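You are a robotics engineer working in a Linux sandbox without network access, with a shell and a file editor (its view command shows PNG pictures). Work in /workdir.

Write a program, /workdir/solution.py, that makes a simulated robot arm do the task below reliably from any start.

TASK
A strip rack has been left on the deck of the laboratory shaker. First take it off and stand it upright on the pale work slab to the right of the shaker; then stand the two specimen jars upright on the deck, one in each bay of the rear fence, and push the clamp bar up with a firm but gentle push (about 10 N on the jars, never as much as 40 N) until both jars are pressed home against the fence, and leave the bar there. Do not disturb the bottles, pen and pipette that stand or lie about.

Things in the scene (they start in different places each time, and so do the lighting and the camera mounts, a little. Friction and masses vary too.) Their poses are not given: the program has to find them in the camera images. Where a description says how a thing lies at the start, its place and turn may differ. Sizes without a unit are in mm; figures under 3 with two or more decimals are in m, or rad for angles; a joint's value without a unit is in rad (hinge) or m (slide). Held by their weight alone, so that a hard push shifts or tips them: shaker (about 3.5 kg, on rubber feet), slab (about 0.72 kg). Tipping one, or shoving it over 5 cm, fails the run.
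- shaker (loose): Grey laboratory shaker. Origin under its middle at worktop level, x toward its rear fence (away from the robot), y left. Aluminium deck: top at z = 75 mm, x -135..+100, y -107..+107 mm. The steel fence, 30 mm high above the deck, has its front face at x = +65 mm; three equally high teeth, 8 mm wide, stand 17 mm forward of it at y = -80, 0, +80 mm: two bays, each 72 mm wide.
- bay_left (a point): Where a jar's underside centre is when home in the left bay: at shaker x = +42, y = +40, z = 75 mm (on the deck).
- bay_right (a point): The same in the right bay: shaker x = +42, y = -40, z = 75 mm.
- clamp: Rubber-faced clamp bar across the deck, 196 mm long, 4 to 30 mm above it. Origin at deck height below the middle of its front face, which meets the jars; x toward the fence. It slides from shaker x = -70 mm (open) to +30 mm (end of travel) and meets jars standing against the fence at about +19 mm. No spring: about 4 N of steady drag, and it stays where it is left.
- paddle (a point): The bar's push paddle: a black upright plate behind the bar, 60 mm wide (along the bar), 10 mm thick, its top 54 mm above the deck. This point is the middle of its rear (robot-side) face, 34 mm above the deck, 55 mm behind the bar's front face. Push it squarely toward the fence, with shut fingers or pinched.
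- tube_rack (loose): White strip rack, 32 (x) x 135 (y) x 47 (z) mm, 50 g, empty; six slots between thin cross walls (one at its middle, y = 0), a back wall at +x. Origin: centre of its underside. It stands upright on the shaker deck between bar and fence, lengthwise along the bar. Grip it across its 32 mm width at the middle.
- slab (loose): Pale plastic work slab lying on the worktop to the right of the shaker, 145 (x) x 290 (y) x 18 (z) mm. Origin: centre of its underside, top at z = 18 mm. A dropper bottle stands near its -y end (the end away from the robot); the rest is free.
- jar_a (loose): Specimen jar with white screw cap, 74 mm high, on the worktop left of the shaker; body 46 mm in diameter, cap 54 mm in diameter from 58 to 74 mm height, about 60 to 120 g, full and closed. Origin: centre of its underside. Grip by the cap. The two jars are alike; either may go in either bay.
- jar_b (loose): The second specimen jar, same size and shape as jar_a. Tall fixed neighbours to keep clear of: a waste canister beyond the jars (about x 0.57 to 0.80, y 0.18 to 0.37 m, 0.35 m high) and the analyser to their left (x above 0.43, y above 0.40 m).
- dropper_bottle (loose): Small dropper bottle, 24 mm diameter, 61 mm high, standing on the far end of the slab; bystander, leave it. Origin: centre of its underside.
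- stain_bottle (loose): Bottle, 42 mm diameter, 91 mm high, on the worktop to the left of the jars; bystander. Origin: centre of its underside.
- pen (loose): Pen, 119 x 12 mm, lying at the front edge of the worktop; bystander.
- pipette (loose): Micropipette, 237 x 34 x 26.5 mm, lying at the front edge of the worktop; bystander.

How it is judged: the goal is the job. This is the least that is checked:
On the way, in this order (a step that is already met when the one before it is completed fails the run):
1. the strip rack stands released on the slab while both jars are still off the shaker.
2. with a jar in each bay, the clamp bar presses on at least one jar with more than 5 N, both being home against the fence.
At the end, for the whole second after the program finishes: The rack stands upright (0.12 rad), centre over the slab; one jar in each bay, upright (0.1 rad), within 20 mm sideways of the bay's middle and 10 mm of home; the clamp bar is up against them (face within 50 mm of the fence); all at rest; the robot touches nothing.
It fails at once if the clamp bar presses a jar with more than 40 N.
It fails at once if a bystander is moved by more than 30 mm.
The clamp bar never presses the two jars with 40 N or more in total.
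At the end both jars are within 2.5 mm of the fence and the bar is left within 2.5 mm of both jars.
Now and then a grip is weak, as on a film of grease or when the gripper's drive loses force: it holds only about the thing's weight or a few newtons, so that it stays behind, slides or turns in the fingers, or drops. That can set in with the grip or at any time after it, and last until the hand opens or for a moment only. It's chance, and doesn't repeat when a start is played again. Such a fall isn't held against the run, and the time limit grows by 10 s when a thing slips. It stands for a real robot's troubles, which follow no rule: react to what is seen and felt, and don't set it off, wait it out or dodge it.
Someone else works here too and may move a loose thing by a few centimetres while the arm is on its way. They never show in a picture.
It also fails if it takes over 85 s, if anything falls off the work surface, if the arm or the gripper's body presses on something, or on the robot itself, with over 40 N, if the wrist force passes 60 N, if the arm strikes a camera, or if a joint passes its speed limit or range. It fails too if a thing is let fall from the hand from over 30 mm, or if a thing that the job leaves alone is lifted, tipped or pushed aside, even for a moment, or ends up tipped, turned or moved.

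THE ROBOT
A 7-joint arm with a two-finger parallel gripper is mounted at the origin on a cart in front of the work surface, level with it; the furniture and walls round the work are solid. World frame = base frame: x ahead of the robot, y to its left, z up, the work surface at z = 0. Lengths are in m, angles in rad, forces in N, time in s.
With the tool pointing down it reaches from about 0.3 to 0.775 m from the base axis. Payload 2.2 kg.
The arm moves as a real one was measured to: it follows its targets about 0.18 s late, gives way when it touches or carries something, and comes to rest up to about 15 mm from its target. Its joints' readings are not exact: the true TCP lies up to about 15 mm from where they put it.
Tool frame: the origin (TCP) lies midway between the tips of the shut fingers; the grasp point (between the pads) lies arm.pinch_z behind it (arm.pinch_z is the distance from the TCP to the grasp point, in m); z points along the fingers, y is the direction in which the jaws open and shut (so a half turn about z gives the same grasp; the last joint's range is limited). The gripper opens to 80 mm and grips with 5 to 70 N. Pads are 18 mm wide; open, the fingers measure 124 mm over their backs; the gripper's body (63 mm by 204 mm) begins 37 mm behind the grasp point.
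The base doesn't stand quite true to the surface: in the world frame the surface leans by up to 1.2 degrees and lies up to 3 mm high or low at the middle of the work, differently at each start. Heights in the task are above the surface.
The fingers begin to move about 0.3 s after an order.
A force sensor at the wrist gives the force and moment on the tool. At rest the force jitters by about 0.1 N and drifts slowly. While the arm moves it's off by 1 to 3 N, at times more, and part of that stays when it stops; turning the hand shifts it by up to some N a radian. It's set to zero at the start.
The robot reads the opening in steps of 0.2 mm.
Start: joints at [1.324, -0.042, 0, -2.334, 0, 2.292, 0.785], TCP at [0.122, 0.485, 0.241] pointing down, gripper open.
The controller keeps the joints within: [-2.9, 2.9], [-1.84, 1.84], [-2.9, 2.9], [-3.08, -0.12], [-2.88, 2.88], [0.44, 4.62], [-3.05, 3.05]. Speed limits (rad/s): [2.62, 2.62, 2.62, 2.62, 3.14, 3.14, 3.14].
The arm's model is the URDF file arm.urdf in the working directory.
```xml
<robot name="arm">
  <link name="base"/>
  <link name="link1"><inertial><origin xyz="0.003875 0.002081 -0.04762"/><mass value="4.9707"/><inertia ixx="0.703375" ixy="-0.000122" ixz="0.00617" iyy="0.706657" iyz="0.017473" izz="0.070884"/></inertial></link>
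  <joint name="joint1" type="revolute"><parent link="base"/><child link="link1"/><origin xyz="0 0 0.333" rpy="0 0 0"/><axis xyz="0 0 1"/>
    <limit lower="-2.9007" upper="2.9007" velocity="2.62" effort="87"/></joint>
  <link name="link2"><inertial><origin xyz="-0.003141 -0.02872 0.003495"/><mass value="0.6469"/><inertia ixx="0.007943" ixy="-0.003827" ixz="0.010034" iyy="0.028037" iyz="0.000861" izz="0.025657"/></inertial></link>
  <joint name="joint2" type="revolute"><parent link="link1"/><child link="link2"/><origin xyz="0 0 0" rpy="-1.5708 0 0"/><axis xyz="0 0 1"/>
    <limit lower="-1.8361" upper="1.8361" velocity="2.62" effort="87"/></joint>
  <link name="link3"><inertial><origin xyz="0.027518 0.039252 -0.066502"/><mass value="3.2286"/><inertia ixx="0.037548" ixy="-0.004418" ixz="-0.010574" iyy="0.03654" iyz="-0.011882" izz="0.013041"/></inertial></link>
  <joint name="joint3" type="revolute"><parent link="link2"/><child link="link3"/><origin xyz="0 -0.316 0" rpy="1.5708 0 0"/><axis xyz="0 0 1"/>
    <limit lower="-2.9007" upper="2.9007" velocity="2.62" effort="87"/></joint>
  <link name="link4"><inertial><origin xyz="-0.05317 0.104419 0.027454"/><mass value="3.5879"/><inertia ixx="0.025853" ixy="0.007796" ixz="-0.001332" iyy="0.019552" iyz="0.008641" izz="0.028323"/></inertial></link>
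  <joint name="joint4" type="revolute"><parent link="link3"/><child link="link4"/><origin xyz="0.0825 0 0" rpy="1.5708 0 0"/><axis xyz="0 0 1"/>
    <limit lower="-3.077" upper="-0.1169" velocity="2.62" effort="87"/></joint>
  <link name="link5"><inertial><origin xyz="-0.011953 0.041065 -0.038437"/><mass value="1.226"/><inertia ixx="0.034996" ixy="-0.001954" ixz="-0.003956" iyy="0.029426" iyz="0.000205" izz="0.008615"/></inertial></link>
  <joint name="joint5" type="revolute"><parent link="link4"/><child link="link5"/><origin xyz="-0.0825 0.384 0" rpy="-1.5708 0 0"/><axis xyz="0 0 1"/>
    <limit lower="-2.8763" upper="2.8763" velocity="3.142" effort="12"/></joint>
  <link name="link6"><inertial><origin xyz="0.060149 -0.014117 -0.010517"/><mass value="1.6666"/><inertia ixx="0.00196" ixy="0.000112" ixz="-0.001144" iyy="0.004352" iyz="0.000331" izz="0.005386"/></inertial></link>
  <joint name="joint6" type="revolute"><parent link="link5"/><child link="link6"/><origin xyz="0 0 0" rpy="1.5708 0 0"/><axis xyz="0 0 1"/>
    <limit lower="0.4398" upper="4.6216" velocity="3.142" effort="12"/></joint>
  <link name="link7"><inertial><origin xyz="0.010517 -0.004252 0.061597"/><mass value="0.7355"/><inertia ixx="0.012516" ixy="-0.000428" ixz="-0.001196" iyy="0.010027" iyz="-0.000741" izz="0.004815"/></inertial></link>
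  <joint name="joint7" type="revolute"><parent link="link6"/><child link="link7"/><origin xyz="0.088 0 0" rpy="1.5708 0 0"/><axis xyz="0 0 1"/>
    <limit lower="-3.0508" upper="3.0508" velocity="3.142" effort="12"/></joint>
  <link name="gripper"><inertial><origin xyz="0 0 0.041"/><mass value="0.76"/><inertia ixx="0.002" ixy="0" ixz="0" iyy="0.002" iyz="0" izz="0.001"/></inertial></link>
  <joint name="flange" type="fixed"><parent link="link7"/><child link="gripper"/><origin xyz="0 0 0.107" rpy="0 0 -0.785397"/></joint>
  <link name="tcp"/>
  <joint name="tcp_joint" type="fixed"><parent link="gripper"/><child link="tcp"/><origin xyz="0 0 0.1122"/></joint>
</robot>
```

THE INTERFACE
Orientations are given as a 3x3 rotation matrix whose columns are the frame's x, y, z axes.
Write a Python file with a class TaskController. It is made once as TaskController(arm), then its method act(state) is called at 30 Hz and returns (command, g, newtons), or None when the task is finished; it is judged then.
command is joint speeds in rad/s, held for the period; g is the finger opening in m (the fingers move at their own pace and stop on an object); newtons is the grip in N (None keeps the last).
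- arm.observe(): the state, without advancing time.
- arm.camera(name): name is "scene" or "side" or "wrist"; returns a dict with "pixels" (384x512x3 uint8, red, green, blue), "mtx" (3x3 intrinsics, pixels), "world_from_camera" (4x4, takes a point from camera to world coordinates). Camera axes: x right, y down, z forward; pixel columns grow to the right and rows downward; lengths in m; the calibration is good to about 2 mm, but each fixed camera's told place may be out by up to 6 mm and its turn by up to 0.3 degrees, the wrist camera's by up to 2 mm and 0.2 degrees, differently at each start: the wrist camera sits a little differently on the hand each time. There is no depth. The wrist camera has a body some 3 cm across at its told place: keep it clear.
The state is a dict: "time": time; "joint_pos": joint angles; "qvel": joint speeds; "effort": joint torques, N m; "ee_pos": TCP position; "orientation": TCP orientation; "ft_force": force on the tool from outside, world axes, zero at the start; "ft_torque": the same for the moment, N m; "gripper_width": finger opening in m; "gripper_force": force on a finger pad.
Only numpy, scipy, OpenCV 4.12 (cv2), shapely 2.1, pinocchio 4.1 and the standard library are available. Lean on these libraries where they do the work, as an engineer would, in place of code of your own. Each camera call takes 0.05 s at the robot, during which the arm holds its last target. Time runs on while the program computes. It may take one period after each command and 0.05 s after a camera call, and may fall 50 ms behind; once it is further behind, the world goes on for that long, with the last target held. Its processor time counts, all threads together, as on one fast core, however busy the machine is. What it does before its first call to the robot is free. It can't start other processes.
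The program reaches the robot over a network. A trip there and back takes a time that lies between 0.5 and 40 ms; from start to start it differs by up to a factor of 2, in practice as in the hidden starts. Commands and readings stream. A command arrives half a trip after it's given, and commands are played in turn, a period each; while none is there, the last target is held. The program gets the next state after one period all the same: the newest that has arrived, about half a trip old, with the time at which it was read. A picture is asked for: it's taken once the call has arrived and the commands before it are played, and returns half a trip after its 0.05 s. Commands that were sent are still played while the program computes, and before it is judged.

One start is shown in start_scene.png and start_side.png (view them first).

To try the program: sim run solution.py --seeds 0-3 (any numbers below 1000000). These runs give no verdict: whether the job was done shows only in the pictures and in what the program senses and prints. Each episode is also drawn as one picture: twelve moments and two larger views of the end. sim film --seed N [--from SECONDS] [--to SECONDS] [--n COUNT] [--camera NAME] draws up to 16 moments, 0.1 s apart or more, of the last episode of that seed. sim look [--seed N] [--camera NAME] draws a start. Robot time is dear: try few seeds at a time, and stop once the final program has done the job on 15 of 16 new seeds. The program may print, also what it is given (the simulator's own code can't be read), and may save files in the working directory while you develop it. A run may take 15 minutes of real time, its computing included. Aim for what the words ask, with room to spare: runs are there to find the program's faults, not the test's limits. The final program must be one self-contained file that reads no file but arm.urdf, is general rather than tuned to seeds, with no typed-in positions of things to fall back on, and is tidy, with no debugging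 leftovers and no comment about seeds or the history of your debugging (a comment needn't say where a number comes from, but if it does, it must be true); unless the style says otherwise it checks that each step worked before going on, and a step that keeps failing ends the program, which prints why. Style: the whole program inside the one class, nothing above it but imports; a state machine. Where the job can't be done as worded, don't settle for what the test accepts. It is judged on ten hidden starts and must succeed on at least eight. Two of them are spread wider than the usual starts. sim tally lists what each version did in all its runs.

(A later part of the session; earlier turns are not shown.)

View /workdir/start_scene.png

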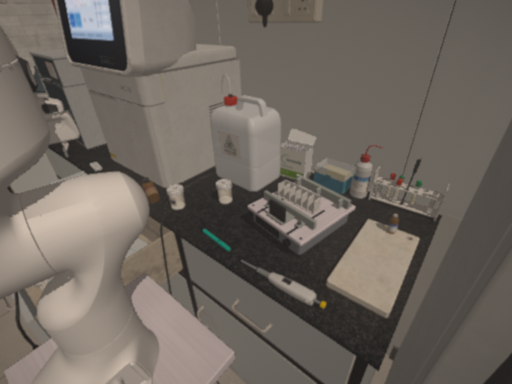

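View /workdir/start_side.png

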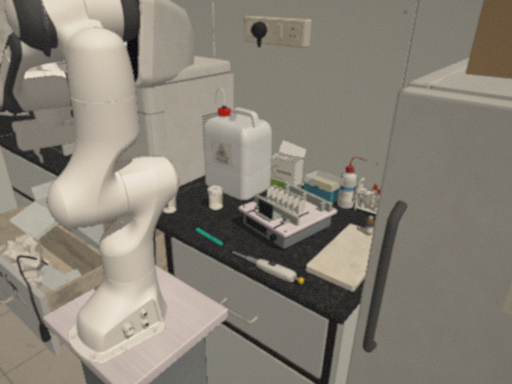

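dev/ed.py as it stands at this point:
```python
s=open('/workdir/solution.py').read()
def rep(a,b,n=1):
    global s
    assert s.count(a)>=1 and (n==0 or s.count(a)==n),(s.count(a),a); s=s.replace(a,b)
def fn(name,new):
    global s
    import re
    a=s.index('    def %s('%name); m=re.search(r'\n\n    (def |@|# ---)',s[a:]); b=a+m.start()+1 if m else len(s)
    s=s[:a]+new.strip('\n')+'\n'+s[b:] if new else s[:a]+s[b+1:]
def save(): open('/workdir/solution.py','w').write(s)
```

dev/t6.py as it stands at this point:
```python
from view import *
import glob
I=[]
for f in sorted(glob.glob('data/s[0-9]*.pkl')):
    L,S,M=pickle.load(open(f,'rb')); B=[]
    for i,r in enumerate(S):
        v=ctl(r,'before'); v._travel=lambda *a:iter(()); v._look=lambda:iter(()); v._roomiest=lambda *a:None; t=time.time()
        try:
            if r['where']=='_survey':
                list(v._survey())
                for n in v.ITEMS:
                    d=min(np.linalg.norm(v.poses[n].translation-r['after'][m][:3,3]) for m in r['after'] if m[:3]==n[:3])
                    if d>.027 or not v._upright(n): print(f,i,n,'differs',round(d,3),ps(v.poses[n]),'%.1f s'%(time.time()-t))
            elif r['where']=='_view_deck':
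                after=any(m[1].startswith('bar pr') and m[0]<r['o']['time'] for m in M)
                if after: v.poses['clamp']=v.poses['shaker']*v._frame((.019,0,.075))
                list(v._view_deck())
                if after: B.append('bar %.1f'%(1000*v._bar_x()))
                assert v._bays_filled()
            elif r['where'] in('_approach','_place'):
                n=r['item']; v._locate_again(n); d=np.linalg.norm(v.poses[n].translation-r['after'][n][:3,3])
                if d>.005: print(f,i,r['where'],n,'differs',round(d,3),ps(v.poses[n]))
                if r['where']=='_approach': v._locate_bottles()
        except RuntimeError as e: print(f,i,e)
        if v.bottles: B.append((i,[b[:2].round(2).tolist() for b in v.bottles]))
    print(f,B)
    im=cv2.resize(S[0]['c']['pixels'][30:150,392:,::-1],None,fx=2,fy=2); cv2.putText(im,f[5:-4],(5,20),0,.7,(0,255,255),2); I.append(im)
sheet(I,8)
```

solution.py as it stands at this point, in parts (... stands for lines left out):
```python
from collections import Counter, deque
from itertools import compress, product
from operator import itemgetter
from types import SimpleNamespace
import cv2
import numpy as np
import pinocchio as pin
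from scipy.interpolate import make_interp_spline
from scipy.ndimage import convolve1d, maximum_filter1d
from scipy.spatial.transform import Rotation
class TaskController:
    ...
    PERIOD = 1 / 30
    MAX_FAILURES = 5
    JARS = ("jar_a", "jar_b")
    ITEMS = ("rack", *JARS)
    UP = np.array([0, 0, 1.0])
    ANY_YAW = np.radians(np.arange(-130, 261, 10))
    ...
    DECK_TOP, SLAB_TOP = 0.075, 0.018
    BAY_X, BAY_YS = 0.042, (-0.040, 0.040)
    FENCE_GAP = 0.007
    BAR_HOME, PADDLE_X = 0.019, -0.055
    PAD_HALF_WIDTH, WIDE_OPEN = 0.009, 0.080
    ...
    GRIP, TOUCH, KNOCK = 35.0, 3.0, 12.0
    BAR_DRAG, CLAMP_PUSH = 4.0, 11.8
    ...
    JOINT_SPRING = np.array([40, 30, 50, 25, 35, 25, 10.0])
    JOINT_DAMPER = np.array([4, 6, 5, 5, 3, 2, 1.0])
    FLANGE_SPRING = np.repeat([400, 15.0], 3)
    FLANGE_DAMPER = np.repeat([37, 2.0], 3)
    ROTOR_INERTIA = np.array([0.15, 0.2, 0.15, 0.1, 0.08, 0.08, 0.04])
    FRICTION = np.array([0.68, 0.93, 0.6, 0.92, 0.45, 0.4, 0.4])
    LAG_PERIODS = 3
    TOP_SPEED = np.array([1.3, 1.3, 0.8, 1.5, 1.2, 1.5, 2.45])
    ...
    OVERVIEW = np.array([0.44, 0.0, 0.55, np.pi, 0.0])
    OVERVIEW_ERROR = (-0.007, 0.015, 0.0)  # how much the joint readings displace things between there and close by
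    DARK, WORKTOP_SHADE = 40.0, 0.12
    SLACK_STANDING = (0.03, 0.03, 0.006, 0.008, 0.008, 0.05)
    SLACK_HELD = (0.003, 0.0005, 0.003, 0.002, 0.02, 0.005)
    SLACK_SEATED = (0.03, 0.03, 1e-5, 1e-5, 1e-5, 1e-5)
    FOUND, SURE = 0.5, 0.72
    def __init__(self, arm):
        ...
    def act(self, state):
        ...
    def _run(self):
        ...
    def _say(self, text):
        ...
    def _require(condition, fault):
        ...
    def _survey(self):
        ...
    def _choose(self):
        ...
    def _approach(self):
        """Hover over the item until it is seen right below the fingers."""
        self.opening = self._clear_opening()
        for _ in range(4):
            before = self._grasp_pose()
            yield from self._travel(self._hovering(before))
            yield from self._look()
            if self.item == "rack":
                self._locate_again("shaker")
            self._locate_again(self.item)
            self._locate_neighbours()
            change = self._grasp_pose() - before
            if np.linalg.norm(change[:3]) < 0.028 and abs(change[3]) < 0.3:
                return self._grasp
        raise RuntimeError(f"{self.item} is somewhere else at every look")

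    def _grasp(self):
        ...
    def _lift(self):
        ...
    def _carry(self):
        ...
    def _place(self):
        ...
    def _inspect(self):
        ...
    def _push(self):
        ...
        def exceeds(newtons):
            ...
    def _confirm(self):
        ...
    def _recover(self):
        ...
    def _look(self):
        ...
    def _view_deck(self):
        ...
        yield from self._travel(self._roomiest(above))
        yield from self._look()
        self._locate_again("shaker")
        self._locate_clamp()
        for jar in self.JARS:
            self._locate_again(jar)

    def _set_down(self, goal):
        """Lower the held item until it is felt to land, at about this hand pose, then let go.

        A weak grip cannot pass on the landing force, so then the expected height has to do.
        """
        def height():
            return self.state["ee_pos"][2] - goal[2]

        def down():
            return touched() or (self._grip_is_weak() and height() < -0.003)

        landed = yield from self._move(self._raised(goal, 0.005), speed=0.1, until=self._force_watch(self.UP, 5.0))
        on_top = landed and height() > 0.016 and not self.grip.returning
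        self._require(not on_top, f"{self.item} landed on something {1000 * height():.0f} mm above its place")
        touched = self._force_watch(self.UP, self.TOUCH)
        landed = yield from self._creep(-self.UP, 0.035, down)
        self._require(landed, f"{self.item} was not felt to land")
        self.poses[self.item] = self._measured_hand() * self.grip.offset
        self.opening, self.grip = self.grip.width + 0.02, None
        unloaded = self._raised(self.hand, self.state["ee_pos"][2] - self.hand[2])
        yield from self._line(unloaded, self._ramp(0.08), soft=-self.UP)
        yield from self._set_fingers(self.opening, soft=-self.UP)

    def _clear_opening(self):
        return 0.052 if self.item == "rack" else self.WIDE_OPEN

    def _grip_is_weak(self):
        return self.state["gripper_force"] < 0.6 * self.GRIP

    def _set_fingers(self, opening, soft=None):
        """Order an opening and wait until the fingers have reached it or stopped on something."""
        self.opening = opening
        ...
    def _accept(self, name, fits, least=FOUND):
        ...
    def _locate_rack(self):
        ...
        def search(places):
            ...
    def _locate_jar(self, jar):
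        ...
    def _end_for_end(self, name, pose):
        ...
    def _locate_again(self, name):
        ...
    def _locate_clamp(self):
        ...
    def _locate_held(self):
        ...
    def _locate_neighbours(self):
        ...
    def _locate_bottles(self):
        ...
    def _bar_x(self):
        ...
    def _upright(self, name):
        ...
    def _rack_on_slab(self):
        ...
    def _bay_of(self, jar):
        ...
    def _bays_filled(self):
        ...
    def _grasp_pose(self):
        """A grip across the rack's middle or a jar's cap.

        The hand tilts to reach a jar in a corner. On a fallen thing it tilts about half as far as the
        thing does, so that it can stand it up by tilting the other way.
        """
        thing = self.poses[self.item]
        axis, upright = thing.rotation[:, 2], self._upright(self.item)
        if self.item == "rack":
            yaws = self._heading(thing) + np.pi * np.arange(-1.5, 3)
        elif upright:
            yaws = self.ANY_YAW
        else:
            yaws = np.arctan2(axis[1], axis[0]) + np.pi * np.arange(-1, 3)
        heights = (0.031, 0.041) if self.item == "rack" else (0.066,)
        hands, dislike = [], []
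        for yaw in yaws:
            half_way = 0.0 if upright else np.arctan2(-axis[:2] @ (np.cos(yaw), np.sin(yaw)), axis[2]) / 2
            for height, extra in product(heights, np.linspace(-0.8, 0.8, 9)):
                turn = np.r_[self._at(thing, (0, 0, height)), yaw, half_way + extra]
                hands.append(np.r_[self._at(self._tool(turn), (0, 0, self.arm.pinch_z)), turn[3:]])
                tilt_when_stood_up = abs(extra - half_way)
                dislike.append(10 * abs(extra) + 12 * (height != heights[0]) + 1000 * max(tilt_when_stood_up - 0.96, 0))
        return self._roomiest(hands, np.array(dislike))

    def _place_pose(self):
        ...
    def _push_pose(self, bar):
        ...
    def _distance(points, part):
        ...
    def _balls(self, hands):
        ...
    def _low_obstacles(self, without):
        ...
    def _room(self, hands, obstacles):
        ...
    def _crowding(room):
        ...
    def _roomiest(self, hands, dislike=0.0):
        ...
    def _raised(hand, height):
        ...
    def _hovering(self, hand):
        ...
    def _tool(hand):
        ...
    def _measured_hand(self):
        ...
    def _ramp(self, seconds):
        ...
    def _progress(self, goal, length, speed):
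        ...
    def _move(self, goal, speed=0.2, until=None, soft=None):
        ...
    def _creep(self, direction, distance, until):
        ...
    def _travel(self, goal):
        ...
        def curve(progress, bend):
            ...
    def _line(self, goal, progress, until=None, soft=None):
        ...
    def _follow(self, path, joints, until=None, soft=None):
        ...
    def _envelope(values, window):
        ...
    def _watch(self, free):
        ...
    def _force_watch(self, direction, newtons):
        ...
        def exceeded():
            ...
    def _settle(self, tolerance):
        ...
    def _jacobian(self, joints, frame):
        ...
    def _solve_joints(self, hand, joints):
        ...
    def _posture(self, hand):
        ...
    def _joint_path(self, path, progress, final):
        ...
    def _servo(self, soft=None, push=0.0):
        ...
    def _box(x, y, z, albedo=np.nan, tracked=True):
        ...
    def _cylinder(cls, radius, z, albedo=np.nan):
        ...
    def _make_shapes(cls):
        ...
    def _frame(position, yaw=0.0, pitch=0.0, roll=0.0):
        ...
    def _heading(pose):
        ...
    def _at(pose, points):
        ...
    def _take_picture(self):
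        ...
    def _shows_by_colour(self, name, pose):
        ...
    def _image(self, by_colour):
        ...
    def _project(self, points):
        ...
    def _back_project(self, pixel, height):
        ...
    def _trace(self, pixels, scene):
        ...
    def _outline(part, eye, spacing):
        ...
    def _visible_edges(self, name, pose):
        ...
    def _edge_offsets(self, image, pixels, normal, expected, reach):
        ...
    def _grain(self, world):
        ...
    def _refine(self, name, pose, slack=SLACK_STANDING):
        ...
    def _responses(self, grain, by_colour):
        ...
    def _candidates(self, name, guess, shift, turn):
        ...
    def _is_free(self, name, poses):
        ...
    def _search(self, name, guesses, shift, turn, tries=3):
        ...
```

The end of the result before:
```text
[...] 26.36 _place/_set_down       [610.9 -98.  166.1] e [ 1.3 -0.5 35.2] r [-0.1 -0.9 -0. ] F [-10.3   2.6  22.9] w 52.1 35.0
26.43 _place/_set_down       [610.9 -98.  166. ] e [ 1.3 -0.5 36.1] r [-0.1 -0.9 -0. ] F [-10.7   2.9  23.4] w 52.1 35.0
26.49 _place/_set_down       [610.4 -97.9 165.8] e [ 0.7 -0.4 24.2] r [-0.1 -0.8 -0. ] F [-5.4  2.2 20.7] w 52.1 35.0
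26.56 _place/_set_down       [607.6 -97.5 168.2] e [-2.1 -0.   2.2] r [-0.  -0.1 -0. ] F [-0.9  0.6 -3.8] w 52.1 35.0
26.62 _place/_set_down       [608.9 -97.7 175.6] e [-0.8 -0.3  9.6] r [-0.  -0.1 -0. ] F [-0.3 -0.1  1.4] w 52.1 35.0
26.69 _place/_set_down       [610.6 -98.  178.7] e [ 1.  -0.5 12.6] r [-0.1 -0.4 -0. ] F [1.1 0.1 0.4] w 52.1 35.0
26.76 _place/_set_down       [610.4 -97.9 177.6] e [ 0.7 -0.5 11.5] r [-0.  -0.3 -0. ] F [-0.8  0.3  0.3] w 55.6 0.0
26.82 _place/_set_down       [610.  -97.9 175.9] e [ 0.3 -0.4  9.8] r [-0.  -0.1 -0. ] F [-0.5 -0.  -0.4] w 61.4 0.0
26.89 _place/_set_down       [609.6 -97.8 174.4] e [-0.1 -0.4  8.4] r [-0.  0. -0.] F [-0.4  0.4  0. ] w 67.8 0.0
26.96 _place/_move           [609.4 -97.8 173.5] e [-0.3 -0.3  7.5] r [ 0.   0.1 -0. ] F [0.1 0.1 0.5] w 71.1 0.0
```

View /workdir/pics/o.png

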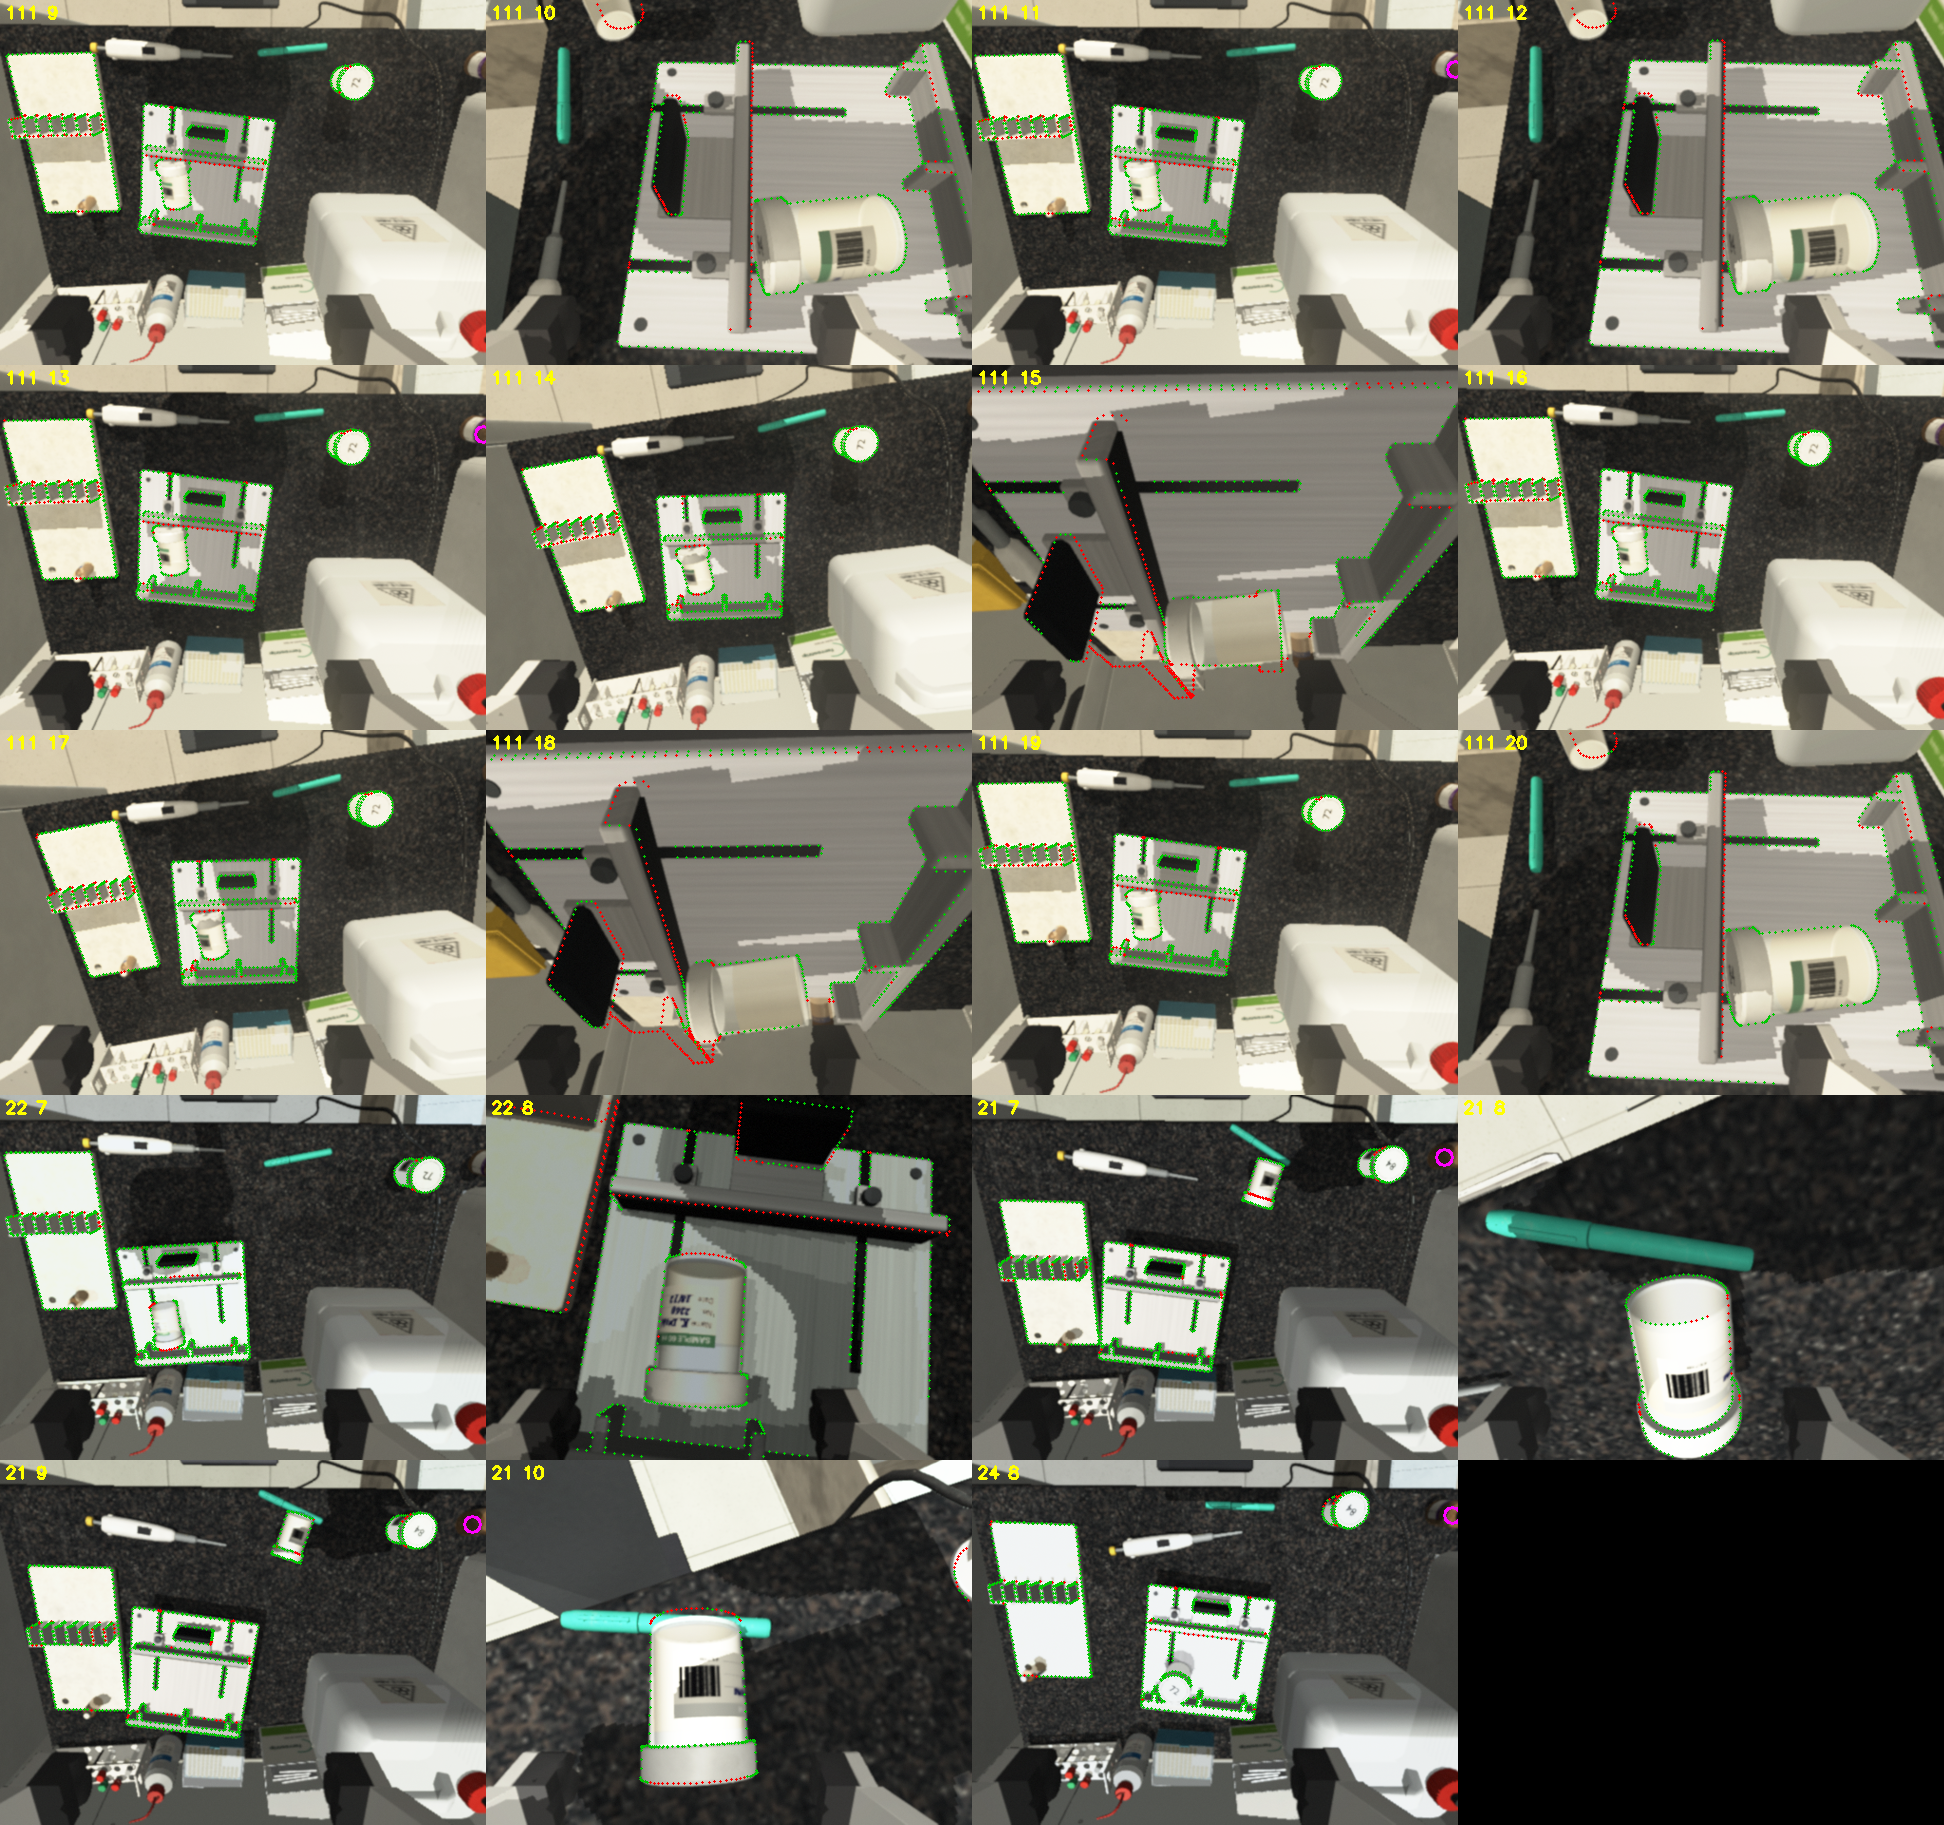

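```bash
cd /workdir/dev && export OMP_NUM_THREADS=1 && python3 - <<'EOF'
from ed import *
fn('_set_down','''    def _set_down(self, goal):
        """Lower the held item until it is felt to land, at about this hand pose, then let go.

        A weak grip cannot pass on the landing force, so then the expected height has to do.
        """

        def height():
            return self.state["ee_pos"][2] - goal[2]

        def is_down():
            return touched() or (self._grip_is_weak() and height() < -0.003)

        touched = self._force_watch(self.UP, 5.0)
        early = yield from self._move(self._raised(goal, 0.005), speed=0.1, until=touched)
        if not early:
            touched = self._force_watch(self.UP, self.TOUCH)
        landed = yield from self._creep(-self.UP, height() + 0.03, is_down)
        self._require(landed, f"{self.item} was not felt to land")
        if height() > 0.015 and not self.grip.returning:
            yield from self._move(self._raised(goal, 0.045), soft=-self.UP)
            raise RuntimeError(f"{self.item} landed on something above its place")
        self.poses[self.item] = self._measured_hand() * self.grip.offset
        self.opening, self.grip = self.grip.width + 0.02, None
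        unloaded = self._raised(self.hand, self.state["ee_pos"][2] - self.hand[2])
        yield from self._line(unloaded, self._ramp(0.08), soft=-self.UP)
        yield from self._set_fingers(self.opening, soft=-self.UP)
''')
rep('''            if self.item == "rack":
                self._locate_again("shaker")
''','''            if self.poses[self.item].translation[2] > self.DECK_TOP - 0.02:
                self._locate_again("shaker")
''')
save()
EOF
python3 - <<'EOF'
import pickle,glob,numpy as np
z=[pickle.load(open(f,'rb'))[1][0]['after']['rack'][2,3] for f in glob.glob('/workdir/data/s[0-9]*.pkl')]; print(np.sort(z).round(3))
EOF
sed -i "s/n=r\['item'\]; v._locate_again(n)/n=r['item']; (n=='rack' and r['where']=='_approach' and v._locate_again('shaker')); v._locate_again(n)/; s/    print(f,B)/    print(f,[b for b in B if type(b)==str])/" t6.py; python3 t6.py; cat inj.py
```

```text
[0.068 0.071 0.072 0.074 0.081 0.082 0.083 0.085 0.085 0.085 0.086 0.086
 0.086 0.087 0.088 0.088 0.088 0.088 0.089 0.089 0.09  0.091 0.091 0.092
 0.101]
data/s1.pkl 8 _place jar_a differs 0.007 [611.2  -3.6  80.8] [-0.2 -0.1  0. ]
data/s1.pkl 12 _place jar_b differs 0.007 [598.   76.4  81.9] [-0.2 -0.2  0. ]
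data/s1.pkl ['bar 19.2', 'bar 19.3', 'bar 19.3']
data/s10.pkl ['bar 19.8']
data/s11.pkl ['bar 19.7']
data/s111.pkl 8 jar_b is not to be seen (match 0.45)
data/s111.pkl 9 jar_b differs 0.107 [590.8 -88.9 114.7] [ 86.5  -1.1 -88.7] 0.5 s
data/s111.pkl 10 jar_b is not to be seen (match 0.49)
data/s111.pkl 11 jar_b differs 0.106 [590.1 -89.4 116.1] [ 86.5  -1.1 -88.5] 0.5 s
data/s111.pkl 12 jar_b is not to be seen (match 0.46)
data/s111.pkl 13 jar_b differs 0.354 [590.5 -89.5 115.2] [ 86.5  -1.1 -88.5] 0.4 s
data/s111.pkl 14 jar_b differs 0.062 [588.6 -91.1 114.9] [ 86.5  -1.1 -89. ] 0.5 s
data/s111.pkl 15 jar_b is not to be seen (match 0.42)
data/s111.pkl 16 jar_b differs 0.354 [590.7 -89.3 115.3] [ 86.5  -1.1 -88.3] 0.5 s
data/s111.pkl 17 jar_b differs 0.065 [588.8 -91.1 114.8] [ 86.5  -1.2 -89.2] 0.5 s
data/s111.pkl 18 jar_b is not to be seen (match 0.40)
data/s111.pkl 19 jar_b differs 0.106 [590.3 -88.8 115.5] [ 86.6  -1.  -87.6] 0.5 s
data/s111.pkl 20 jar_b is not to be seen (match 0.49)
data/s111.pkl []
data/s12.pkl ['bar 19.5']
data/s13.pkl ['bar 19.6']
data/s14.pkl ['bar 19.5']
data/s15.pkl ['bar 19.6']
data/s16.pkl ['bar 19.9']
data/s2.pkl ['bar 19.4']
data/s20.pkl 14 _place jar_b differs 0.006 [681.9  27.2  88.4] [-0.1 -0.  -0. ]
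data/s20.pkl ['bar 19.6']
data/s21.pkl 7 jar_b differs 0.073 [375.6 122.5  23.6] [86.  -0.  73.2] 0.5 s
data/s21.pkl 8 _approach jar_b differs 0.09 [376.4 126.1  28.5] [  0.5  85.7 -14.7]
data/s21.pkl 9 jar_b differs 0.002 [355.6 123.8  21.9] [86.  -0.  72.5] 0.6 s
data/s21.pkl ['bar 19.4']
data/s22.pkl 7 jar_b differs 0.005 [ 607.1 -113.3  107.1] [85.8  0.9 95.5] 0.5 s
data/s22.pkl 8 _approach jar_b differs 0.009 [ 607.3 -120.1   99.5] [-8.5 85.5 -1.1]
data/s22.pkl ['bar 19.3']
data/s23.pkl 3 rack differs 0.085 [ 605.9 -163.1  104. ] [-0.5 -1.1  3.4] 0.4 s
data/s23.pkl ['bar 19.3']
data/s24.pkl ['bar 19.9']
data/s3.pkl 16 rack differs 0.028 [ 571.8 -304.9   33. ] [-0.2 -0.9  1.6] 0.2 s
data/s3.pkl ['bar 19.3', 'bar 19.1', 'bar 19.2']
data/s38.pkl ['bar 19.7']
data/s4.pkl 11 _place jar_a differs 0.007 [ 617.6 -104.3   83. ] [-0.1 -0.2  0. ]
data/s4.pkl 16 _place jar_b differs 0.005 [632.8 -23.4  82. ] [-0.1 -0.1 -0. ]
data/s4.pkl ['bar 19.3', 'bar 19.2', 'bar 19.2', 'bar 19.1', 'bar 19.4', 'bar 19.2', 'bar 19.3']
data/s40.pkl ['bar 19.6']
data/s5.pkl ['bar 19.7']
data/s52.pkl 13 _place jar_b differs 0.005 [678.5  46.3  79.8] [-0.  -0.2  0. ]
data/s52.pkl ['bar 19.5']
data/s6.pkl ['bar 19.2']
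data/s7.pkl ['bar 19.4']
data/s8.pkl 11 _place jar_b differs 0.005 [622.   -3.5  81.7] [-0.2 -0.2 -0. ]
data/s8.pkl ['bar 19.0']
data/s9.pkl ['bar 19.5']
_B2=TaskController
class TaskController(_B2):
    def act(s,st):
        r=super().act(st)
        if r is None: return r
        if s.grip and s.item.startswith(WHAT) and not hasattr(s,'g0'): s.g0=s.grip; s.t0=st['time']
        if s.grip and getattr(s,'g0',None) is s.grip and st['time']>s.t0+WHEN:
            s.grip.returning=True
            if st['time']<s.t0+WHEN+.2: return r[0],s.grip.width+.004,r[2]
        return r
```

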